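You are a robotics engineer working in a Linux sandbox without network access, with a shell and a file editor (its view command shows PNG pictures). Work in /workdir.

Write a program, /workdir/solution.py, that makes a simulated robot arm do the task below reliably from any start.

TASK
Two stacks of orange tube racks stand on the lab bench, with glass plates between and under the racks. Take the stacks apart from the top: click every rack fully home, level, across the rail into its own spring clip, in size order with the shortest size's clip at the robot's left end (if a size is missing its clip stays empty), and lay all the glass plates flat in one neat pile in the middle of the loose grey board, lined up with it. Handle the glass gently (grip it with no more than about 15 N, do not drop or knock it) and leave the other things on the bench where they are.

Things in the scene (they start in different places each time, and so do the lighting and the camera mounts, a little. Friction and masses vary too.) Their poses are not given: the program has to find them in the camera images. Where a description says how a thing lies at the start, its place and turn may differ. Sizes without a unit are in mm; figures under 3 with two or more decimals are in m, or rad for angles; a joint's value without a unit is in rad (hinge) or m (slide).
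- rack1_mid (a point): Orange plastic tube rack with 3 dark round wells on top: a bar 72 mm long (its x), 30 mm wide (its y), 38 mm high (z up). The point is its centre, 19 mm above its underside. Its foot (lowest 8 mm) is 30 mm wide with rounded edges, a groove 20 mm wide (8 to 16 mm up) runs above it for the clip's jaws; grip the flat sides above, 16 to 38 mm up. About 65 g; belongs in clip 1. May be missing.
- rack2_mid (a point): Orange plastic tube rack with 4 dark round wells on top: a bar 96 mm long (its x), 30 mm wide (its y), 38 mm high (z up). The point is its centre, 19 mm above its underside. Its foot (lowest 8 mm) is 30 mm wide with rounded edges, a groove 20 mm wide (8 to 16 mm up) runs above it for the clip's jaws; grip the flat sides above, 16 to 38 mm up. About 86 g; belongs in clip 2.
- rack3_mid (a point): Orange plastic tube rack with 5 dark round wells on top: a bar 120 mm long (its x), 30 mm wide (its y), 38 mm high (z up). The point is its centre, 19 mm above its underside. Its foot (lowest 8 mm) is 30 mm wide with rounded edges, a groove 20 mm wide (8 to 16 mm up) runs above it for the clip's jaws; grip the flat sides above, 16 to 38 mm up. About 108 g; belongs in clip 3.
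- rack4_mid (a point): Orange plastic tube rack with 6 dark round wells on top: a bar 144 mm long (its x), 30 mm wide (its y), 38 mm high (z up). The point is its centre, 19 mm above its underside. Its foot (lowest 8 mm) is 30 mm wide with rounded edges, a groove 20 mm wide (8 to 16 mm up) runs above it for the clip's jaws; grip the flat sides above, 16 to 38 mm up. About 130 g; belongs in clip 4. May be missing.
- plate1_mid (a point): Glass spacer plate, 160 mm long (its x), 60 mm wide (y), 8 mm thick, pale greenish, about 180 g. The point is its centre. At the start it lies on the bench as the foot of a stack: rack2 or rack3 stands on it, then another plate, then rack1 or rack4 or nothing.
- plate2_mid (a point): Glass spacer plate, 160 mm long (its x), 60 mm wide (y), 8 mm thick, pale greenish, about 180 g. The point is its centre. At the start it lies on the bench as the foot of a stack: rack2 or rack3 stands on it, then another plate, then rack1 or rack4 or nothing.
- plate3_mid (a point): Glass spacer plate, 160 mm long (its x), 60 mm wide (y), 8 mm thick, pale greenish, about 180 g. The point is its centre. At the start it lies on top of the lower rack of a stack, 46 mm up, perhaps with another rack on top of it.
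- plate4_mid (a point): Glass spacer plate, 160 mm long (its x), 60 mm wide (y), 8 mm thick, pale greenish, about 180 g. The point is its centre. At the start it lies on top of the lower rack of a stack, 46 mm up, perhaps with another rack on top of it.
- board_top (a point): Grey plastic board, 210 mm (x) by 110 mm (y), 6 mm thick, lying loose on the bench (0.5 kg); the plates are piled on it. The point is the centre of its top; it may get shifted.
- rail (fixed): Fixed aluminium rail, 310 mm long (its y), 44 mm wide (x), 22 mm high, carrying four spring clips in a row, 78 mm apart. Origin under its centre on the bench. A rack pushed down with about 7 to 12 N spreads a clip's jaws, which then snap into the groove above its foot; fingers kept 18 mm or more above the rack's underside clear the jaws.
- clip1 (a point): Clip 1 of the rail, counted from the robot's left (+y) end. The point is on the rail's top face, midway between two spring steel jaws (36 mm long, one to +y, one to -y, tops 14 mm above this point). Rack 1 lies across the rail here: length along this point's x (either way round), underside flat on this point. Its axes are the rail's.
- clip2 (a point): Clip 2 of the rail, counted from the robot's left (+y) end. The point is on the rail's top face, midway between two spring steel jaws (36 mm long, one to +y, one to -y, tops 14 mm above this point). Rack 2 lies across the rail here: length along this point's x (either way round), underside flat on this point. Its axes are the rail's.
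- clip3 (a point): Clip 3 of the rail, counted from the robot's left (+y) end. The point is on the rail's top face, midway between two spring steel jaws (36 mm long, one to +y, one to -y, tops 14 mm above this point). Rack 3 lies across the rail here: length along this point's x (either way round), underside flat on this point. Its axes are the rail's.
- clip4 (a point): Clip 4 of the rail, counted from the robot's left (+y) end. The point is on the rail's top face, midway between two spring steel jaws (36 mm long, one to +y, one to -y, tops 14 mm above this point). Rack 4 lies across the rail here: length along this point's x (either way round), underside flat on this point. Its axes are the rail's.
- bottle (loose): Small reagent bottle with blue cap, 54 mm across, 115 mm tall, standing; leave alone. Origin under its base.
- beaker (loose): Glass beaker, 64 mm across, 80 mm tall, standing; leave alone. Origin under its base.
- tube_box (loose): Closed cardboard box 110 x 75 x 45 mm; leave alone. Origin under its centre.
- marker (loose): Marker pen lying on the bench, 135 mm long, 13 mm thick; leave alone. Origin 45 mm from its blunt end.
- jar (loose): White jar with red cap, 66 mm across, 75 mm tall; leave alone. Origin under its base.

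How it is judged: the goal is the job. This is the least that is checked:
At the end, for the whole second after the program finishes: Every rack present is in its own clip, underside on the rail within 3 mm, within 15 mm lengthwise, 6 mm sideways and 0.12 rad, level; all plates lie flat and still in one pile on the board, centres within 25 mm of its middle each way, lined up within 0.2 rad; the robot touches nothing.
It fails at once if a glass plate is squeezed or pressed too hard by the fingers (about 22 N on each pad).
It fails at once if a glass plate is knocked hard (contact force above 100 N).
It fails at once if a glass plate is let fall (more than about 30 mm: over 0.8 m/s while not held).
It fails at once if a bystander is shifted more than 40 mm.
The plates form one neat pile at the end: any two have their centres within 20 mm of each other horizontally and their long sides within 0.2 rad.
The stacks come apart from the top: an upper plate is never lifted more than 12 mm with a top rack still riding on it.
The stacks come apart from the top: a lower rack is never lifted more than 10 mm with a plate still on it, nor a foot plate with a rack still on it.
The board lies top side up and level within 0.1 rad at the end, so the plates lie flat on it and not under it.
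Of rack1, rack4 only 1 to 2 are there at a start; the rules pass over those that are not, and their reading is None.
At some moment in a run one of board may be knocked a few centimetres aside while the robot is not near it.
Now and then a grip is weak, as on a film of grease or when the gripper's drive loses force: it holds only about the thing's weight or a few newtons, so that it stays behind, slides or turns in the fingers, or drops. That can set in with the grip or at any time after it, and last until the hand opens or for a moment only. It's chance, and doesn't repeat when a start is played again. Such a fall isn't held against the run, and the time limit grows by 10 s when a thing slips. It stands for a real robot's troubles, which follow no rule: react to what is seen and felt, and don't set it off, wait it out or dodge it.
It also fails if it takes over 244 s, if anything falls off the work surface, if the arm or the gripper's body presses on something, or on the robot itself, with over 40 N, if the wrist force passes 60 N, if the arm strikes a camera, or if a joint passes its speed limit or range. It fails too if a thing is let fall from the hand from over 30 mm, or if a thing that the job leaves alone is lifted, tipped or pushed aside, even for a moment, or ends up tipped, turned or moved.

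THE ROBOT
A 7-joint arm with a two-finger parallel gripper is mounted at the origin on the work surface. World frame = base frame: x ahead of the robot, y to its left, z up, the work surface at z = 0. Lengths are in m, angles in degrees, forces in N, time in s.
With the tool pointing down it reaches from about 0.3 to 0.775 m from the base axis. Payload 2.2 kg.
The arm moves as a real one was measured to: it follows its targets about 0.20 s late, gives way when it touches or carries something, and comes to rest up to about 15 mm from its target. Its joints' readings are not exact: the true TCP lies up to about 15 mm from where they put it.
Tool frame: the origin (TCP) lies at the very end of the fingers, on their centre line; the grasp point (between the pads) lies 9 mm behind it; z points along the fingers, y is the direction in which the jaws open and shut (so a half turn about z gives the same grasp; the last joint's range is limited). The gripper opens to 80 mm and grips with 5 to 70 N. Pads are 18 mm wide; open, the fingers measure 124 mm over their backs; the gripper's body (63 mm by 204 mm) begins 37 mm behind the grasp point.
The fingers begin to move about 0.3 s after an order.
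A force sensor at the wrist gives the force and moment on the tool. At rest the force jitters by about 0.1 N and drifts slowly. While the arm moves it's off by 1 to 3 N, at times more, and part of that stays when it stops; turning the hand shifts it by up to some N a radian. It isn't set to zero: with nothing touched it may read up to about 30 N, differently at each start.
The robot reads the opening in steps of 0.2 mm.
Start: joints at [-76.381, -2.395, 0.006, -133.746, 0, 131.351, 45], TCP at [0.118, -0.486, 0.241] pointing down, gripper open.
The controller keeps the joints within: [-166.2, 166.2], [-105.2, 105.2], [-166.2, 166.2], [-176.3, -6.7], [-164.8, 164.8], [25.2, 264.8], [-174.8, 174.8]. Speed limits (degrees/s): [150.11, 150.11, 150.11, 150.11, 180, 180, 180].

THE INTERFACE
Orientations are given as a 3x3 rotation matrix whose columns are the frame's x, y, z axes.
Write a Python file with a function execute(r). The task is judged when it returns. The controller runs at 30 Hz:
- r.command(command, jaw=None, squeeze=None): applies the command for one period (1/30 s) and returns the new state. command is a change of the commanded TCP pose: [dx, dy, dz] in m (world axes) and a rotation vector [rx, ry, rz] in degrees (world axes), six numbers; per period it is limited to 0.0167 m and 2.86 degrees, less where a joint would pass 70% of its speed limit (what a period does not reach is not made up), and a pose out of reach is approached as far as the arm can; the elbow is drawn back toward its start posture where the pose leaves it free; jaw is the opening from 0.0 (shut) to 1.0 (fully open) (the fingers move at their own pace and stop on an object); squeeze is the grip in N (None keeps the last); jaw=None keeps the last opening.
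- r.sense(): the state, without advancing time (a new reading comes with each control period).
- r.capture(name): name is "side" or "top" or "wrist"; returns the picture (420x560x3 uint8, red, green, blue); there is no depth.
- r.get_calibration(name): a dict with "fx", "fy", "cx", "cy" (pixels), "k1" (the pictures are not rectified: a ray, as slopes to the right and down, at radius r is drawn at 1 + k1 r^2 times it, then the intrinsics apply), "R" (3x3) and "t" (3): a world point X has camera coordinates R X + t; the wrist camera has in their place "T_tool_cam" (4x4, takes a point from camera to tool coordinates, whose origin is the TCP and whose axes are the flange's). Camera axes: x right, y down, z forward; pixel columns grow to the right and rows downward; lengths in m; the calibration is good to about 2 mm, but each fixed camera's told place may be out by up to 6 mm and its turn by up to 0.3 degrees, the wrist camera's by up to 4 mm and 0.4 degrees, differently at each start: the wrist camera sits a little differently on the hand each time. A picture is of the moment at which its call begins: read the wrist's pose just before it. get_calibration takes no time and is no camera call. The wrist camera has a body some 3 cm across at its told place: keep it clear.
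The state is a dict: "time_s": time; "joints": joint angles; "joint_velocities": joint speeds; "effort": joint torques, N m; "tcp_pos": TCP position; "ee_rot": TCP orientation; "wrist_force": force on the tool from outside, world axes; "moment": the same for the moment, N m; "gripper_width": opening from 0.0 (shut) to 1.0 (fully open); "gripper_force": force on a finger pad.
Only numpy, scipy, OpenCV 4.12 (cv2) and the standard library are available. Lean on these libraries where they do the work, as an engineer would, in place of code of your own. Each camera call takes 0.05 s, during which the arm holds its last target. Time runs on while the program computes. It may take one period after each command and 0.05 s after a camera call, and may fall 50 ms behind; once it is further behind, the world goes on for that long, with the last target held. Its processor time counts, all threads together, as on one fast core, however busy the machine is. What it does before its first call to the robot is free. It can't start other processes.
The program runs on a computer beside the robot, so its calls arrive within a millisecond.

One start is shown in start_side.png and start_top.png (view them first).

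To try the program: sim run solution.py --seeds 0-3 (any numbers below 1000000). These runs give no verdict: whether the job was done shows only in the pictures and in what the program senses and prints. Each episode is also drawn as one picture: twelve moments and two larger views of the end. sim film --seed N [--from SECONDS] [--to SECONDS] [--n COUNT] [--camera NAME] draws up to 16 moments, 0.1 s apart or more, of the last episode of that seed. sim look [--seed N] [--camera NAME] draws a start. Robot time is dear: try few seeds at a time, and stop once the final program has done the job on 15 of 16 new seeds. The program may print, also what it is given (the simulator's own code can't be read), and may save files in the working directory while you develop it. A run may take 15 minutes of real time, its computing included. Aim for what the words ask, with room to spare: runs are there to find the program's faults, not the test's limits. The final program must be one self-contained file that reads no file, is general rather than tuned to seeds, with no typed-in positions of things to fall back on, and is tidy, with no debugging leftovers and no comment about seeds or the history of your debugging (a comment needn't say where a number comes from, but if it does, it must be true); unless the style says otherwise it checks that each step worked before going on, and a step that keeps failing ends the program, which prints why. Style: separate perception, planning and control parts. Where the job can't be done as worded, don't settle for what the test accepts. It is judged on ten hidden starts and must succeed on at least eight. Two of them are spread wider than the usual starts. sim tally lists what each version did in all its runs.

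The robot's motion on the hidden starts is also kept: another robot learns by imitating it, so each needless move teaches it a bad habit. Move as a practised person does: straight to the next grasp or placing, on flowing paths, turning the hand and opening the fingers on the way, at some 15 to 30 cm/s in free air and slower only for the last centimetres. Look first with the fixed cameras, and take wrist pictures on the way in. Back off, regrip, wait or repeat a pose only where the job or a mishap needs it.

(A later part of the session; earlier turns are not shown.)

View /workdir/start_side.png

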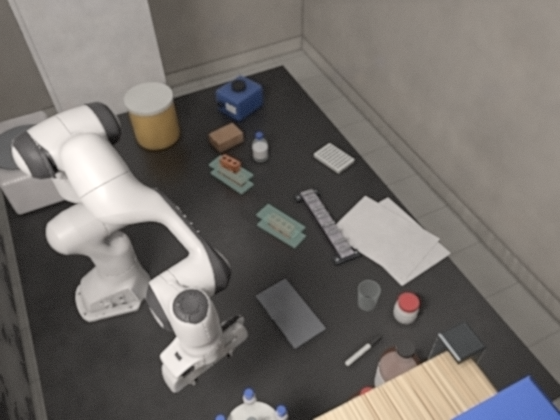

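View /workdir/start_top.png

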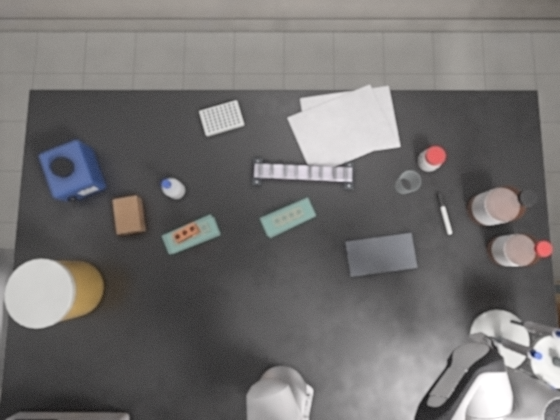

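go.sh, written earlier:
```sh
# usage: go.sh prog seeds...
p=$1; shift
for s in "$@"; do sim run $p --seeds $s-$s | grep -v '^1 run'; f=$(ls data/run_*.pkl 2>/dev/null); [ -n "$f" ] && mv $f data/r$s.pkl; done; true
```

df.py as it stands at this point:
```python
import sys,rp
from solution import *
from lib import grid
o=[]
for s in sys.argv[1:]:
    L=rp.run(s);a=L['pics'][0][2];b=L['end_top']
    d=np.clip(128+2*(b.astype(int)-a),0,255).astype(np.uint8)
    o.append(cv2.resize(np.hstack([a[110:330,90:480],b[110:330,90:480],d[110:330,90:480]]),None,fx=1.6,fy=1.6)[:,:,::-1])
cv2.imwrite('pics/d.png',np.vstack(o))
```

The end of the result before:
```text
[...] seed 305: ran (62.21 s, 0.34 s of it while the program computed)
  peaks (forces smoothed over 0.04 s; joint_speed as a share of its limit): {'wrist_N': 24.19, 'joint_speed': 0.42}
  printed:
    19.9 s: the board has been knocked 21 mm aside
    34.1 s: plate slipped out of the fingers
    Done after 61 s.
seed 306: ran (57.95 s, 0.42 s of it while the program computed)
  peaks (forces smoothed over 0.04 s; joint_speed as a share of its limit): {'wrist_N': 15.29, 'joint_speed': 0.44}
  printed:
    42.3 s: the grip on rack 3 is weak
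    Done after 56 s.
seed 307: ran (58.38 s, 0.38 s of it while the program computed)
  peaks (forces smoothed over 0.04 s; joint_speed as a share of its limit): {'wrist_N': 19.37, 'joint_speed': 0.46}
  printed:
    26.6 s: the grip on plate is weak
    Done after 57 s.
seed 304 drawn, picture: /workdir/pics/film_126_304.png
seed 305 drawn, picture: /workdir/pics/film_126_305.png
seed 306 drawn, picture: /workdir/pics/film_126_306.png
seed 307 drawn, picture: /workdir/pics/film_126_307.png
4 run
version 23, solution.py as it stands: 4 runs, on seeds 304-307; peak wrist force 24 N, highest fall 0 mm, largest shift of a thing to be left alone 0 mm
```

```bash
cd /workdir && cat > ends.py <<'E'
import cv2,sys,glob,numpy as np
o=[]
for s in sys.argv[1:]:
    f=max(glob.glob(f'pics/film_*_{s}.png'),key=lambda f:int(f.split('_')[1]));im=cv2.imread(f)
    r=np.hstack([im[675:],np.vstack([im[:225,:300],im[450:675,900:]])]);cv2.putText(r,s,(10,60),0,1.2,(0,255,255),2);o.append(r)
cv2.imwrite('pics/d.png',np.vstack(o))
E
python ends.py 304 305 306 307; sim film --seed 305 --from 31.5 --to 41 --n 16 --camera wrist
```

View /workdir/pics/d.png

```text
picture: /workdir/pics/part_4_305.png
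```

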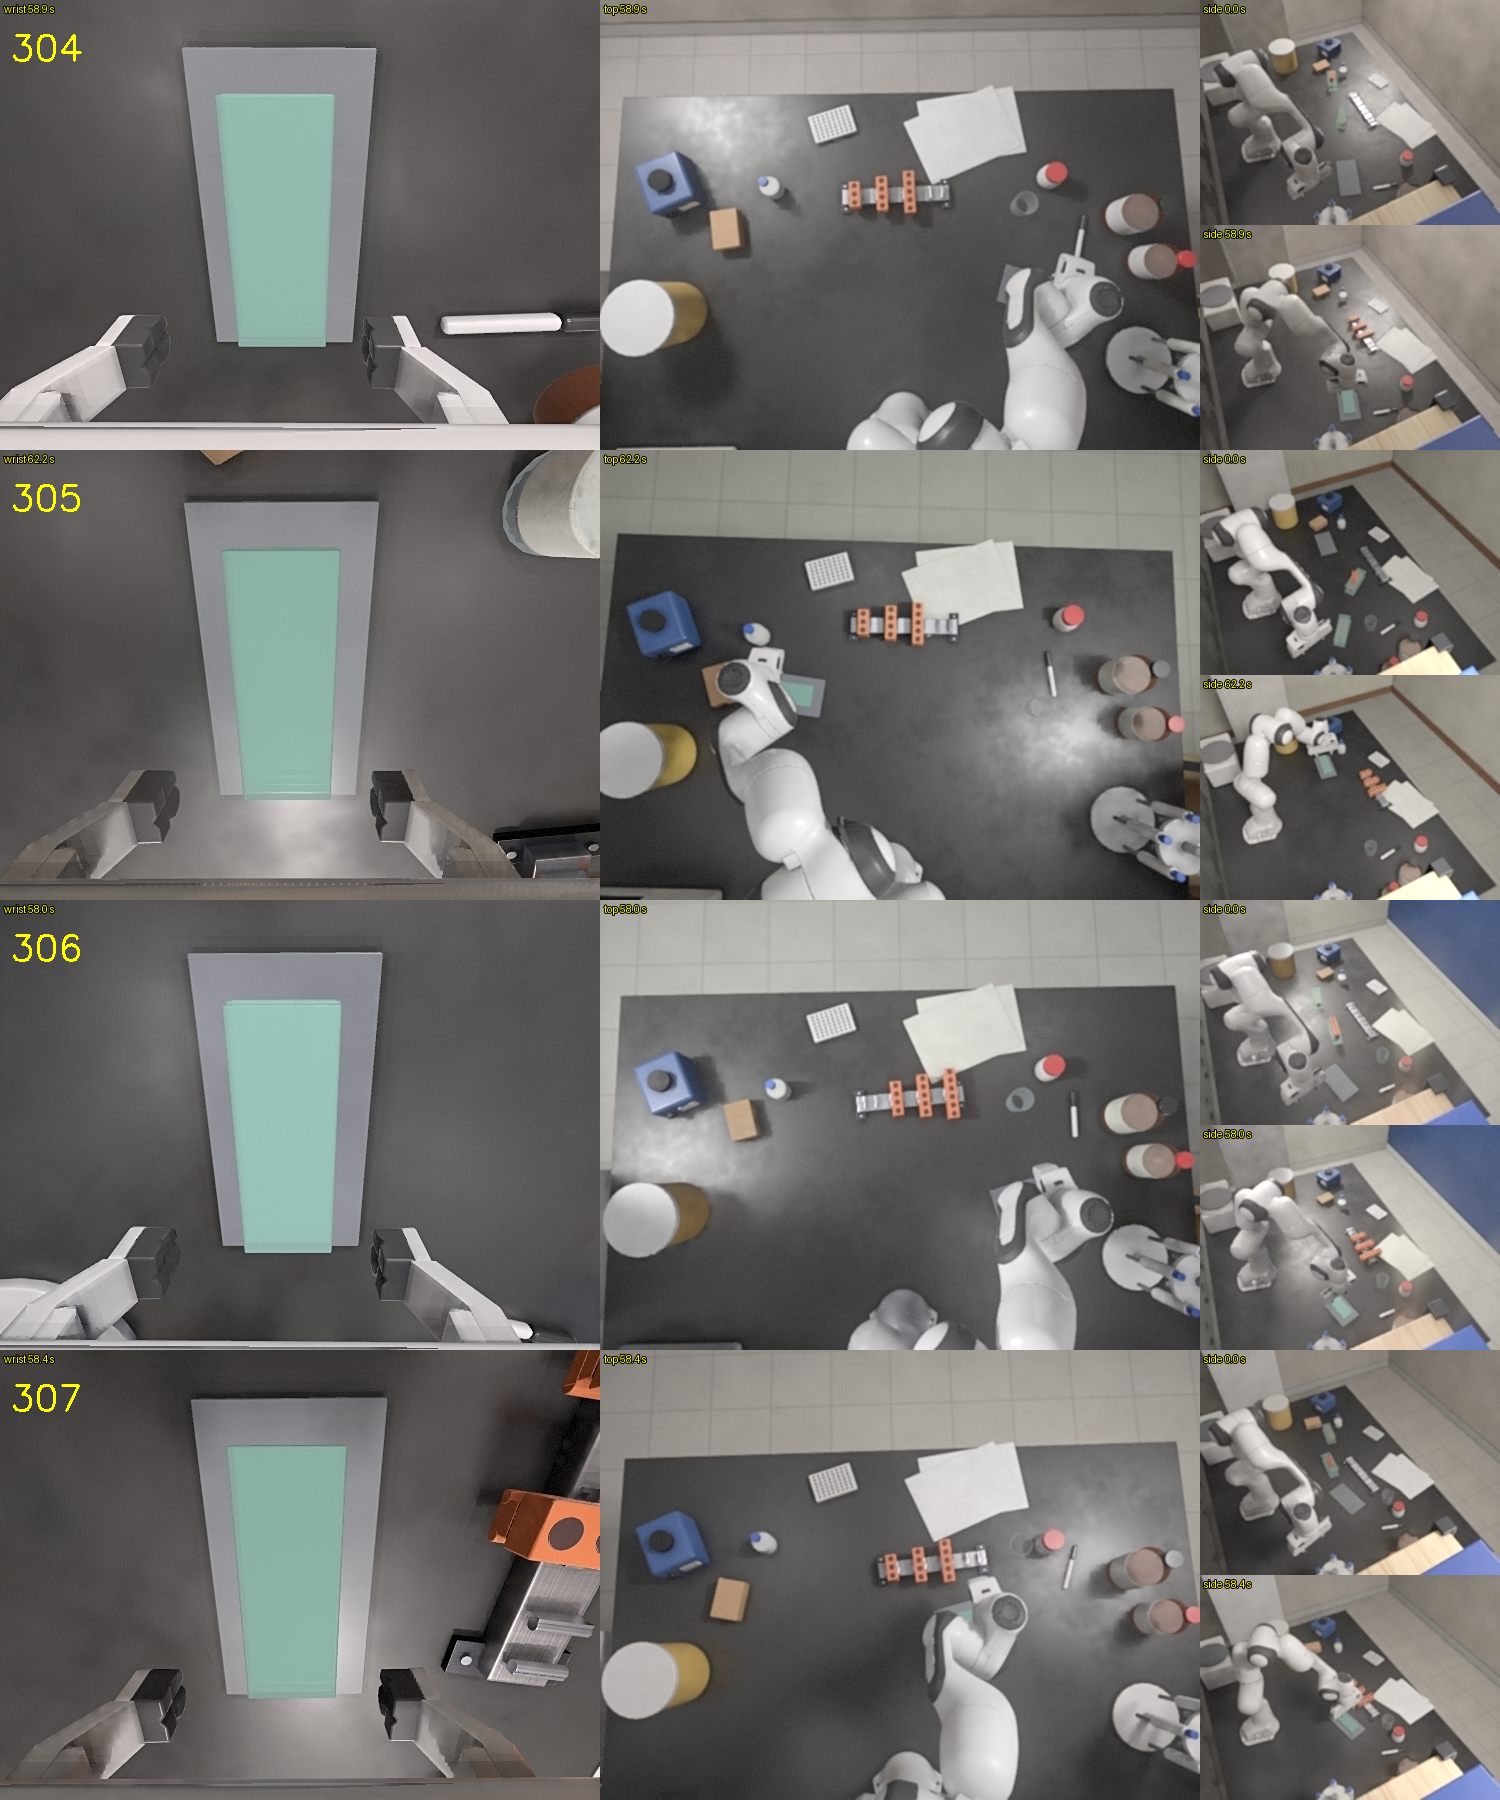

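View /workdir/pics/part_4_305.png

```bash
cd /workdir && sim run solution.py --seeds 308-311; sim tally | tail -1; python ends.py 308 309 310 311
```

View /workdir/pics/d.png

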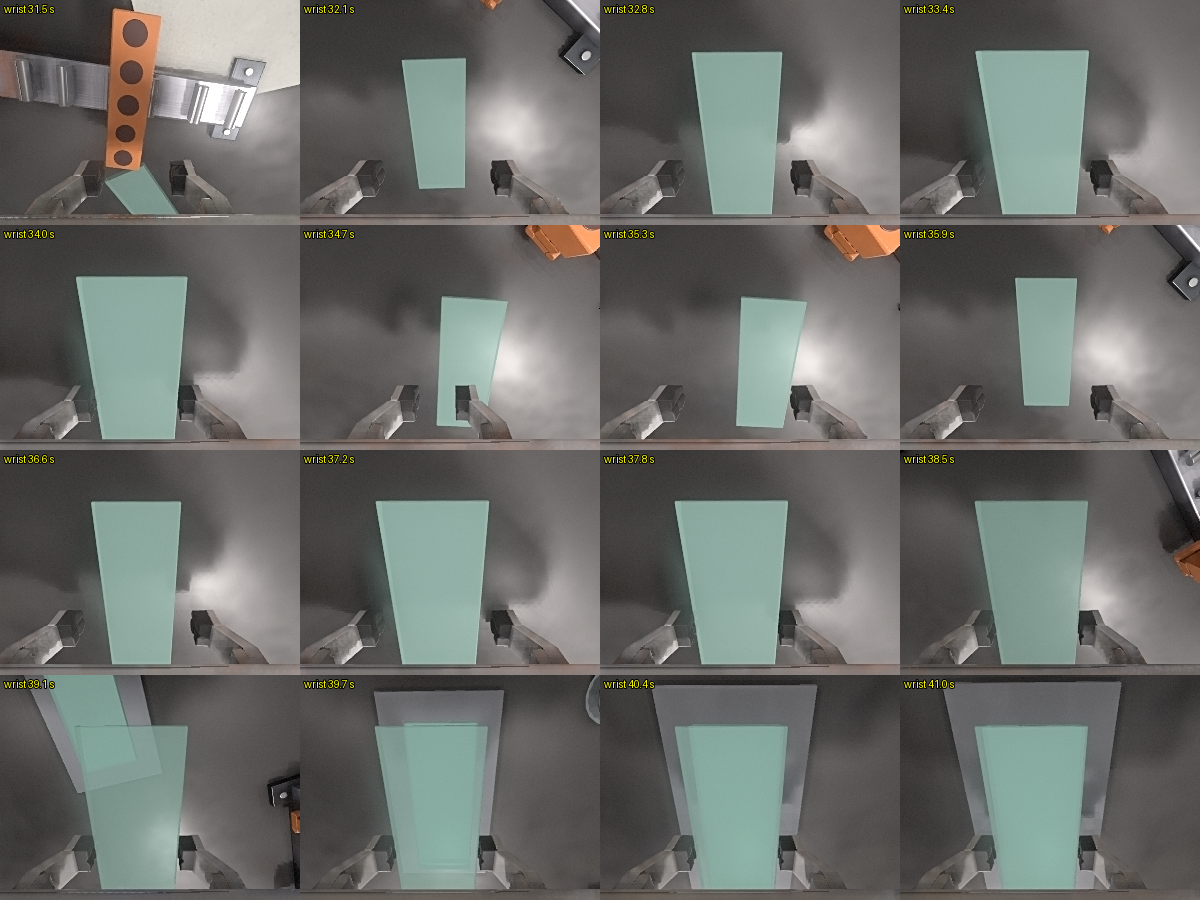

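```text
seed 308: ran (65.03 s, 0.41 s of it while the program computed)
  peaks (forces smoothed over 0.04 s; joint_speed as a share of its limit): {'wrist_N': 14.77, 'joint_speed': 0.42}
  printed:
    20.5 s: the board has been knocked 54 mm aside
    Done after 64 s.
seed 309: ran (65.83 s, 0.52 s of it while the program computed)
  peaks (forces smoothed over 0.04 s; joint_speed as a share of its limit): {'wrist_N': 18.36, 'joint_speed': 0.51}
  printed:
    15.6 s: the board has been knocked 47 mm aside
    27.3 s: the grip on plate is weak
    Done after 64 s.
seed 310: ran (56.38 s, 0.46 s of it while the program computed)
  peaks (forces smoothed over 0.04 s; joint_speed as a share of its limit): {'wrist_N': 27.93, 'joint_speed': 0.42}
  printed:
    Done after 55 s.
seed 311: ran (68.69 s, 0.78 s of it while the program computed)
  peaks (forces smoothed over 0.04 s; joint_speed as a share of its limit): {'wrist_N': 15.66, 'joint_speed': 0.53}
  printed:
    12.4 s: the grip on rack 1 is weak
    Done after 67 s.
seed 308 drawn, picture: /workdir/pics/film_130_308.png
seed 309 drawn, picture: /workdir/pics/film_130_309.png
seed 310 drawn, picture: /workdir/pics/film_130_310.png
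seed 311 drawn, picture: /workdir/pics/film_130_311.png
4 run
version 23, solution.py as it stands: 8 runs, on seeds 304-311; peak wrist force 28 N, highest fall 0 mm, largest shift of a thing to be left alone 0 mm
```

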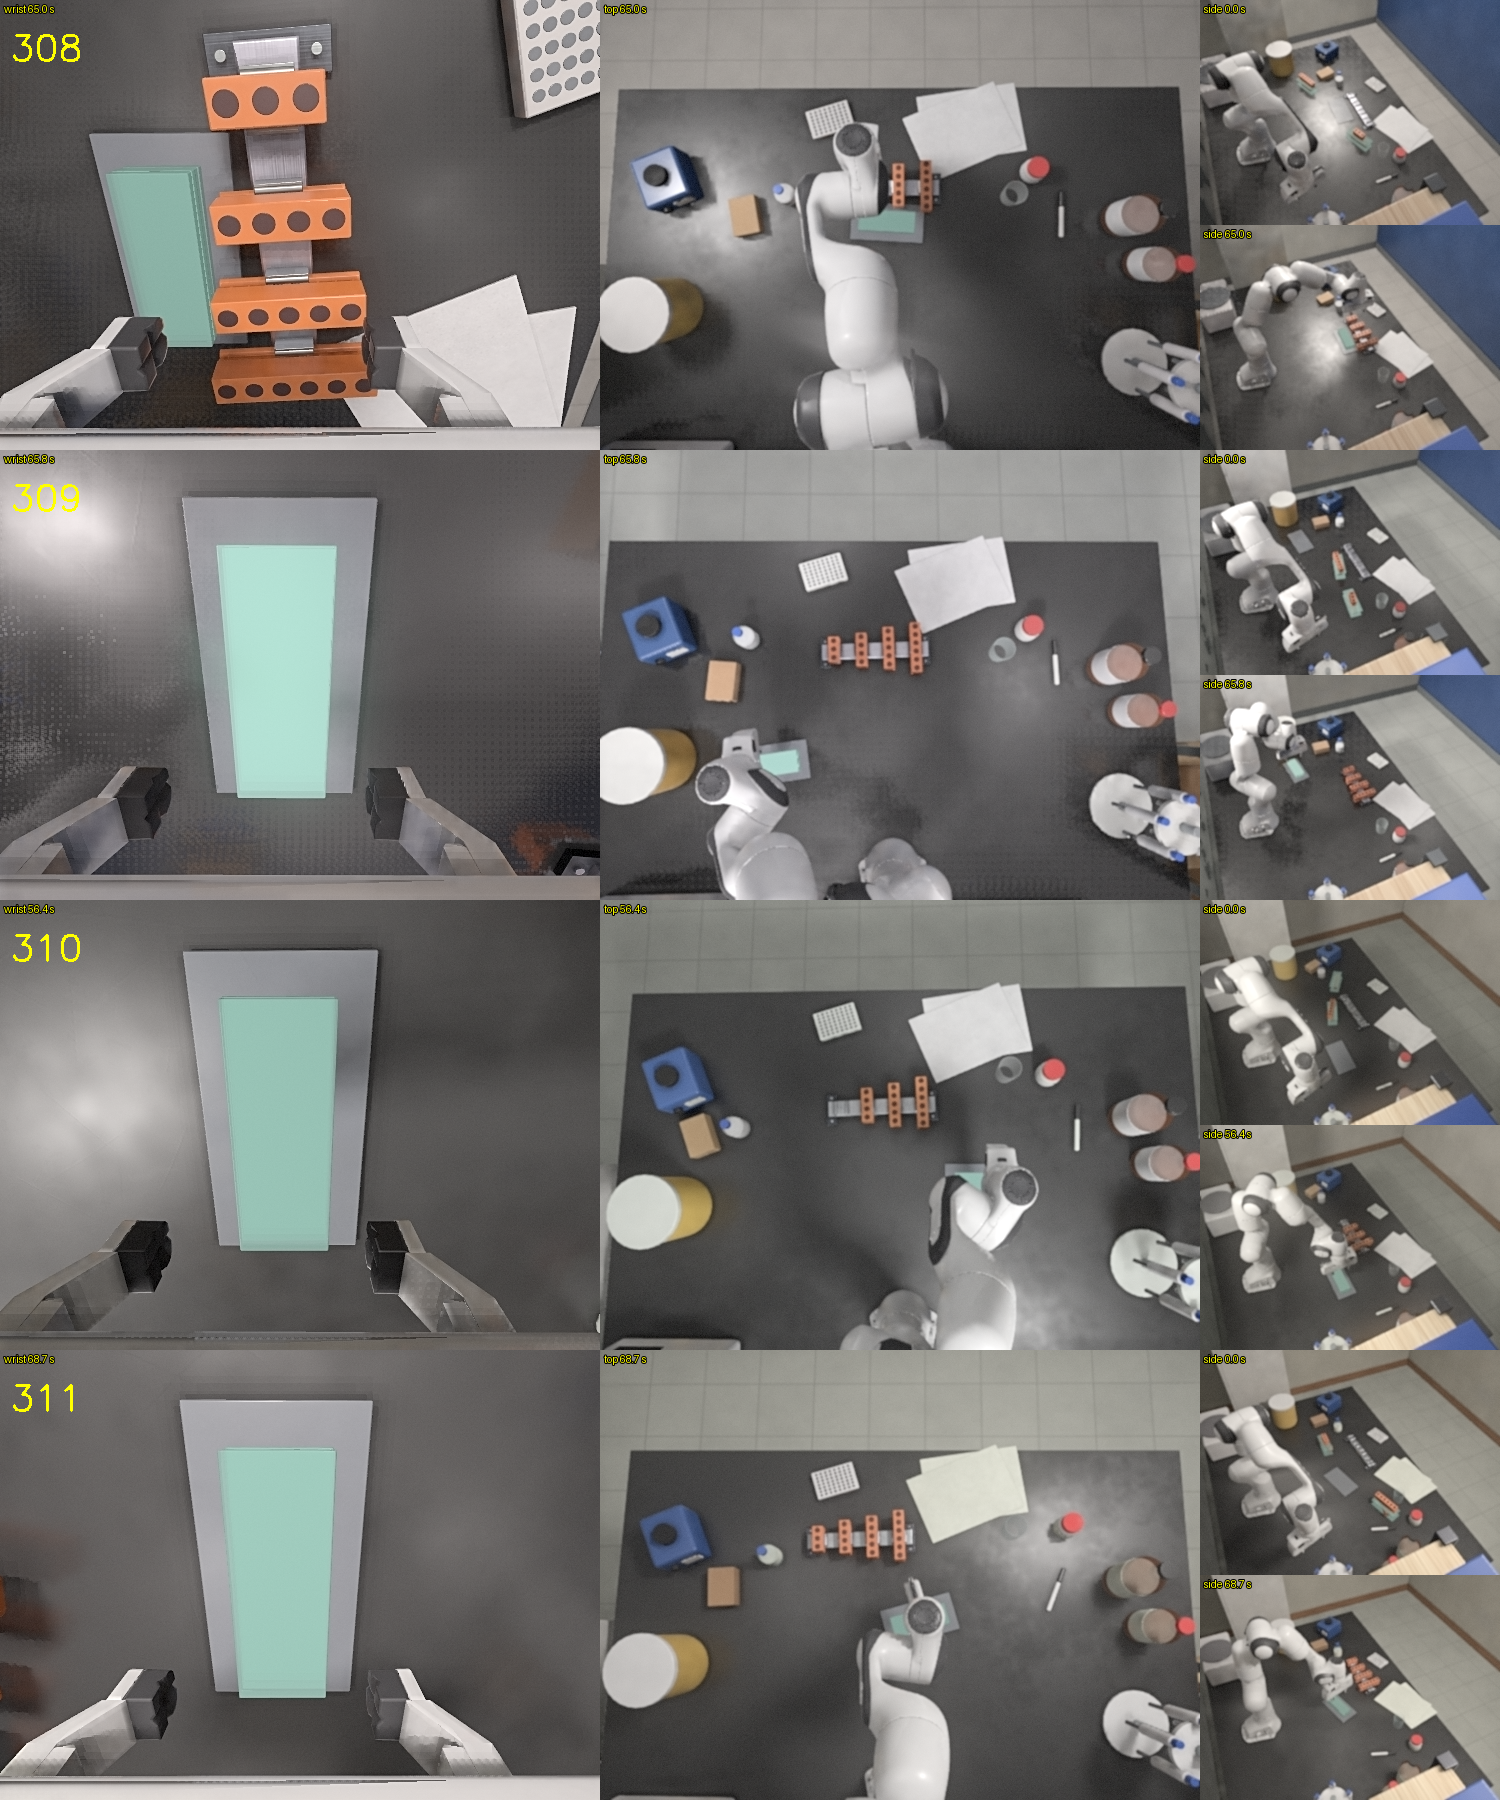

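```bash
cd /workdir && sh go.sh dev.py 310; python an.py 310 p
```

View /workdir/pics/p.png

```text
seed 310: ran (58.47 s, 0.87 s of it while the program computed)
  peaks (forces smoothed over 0.04 s; joint_speed as a share of its limit): {'wrist_N': 17.02, 'joint_speed': 0.42}
  printed:
        True 0.007 [0. 0.] (0, 0) 8 1
    rack 4 8.6 True [-0.3  1.8 -0.8  1.9  2.6 -0.8] [-0.3  1.8 -0.5  1.9 -6.3 -2. ]
        True 0.003 [0. 0.] (0, 0) 8 1
    plate 15.4 True [ 1.1  1.2 -1.8  3.1 -2.5  0.3] [ 0.5  0.3 -1.9  3.   7.   0. ]
        True 0.006 [0. 0.] (0, 0) 8 1
    rack 2 22.5 True [-0.4  0.9 -0.7  0.9  3.1 -1.9] [-0.9  1.2 -0.9  0.9 -3.1 -2.2]
        True 0.001 [0. 0.] (0, 0) 8 1
    plate 30.2 True [ 0.4  0.6 -0.7  1.  -0.7  1.1] [ 0.4  0.6 -0.9  1.  -0.8  0.1]
        True 0.001 [-0.01  0.  ] (0, 0) 8 1
    plate 37.3 True [ 0.8  0.7 -1.3  1.2 -2.2 -0.3] [ 0.8  0.2 -1.4  1.3 -1.4 -0.8]
    42.1 s: the grip on rack 3 is weak
        True 0.009 [0. 0.] (0, 0) 8 0
    rack 3 47.2 True [-1.3  0.2 -1.  -0.5  3.2 -0. ] [-1.1  0.1 -0.7 -0.5 -1.4  0.1]
        True 0.001 [0. 0.] (0, 0) 8 1
    plate 55.5 True [ 0.6  0.1 -0.4 -0.8 -1.1 -1.9] [ 1.  -0.  -0.7 -0.9 -1.3 -2.6]
    pile [ 0.7  0.5 31.8 -1.   2.1 -3.9]
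    Done after 56 s.
seed 310 drawn, picture: /workdir/pics/film_131_310.png
```

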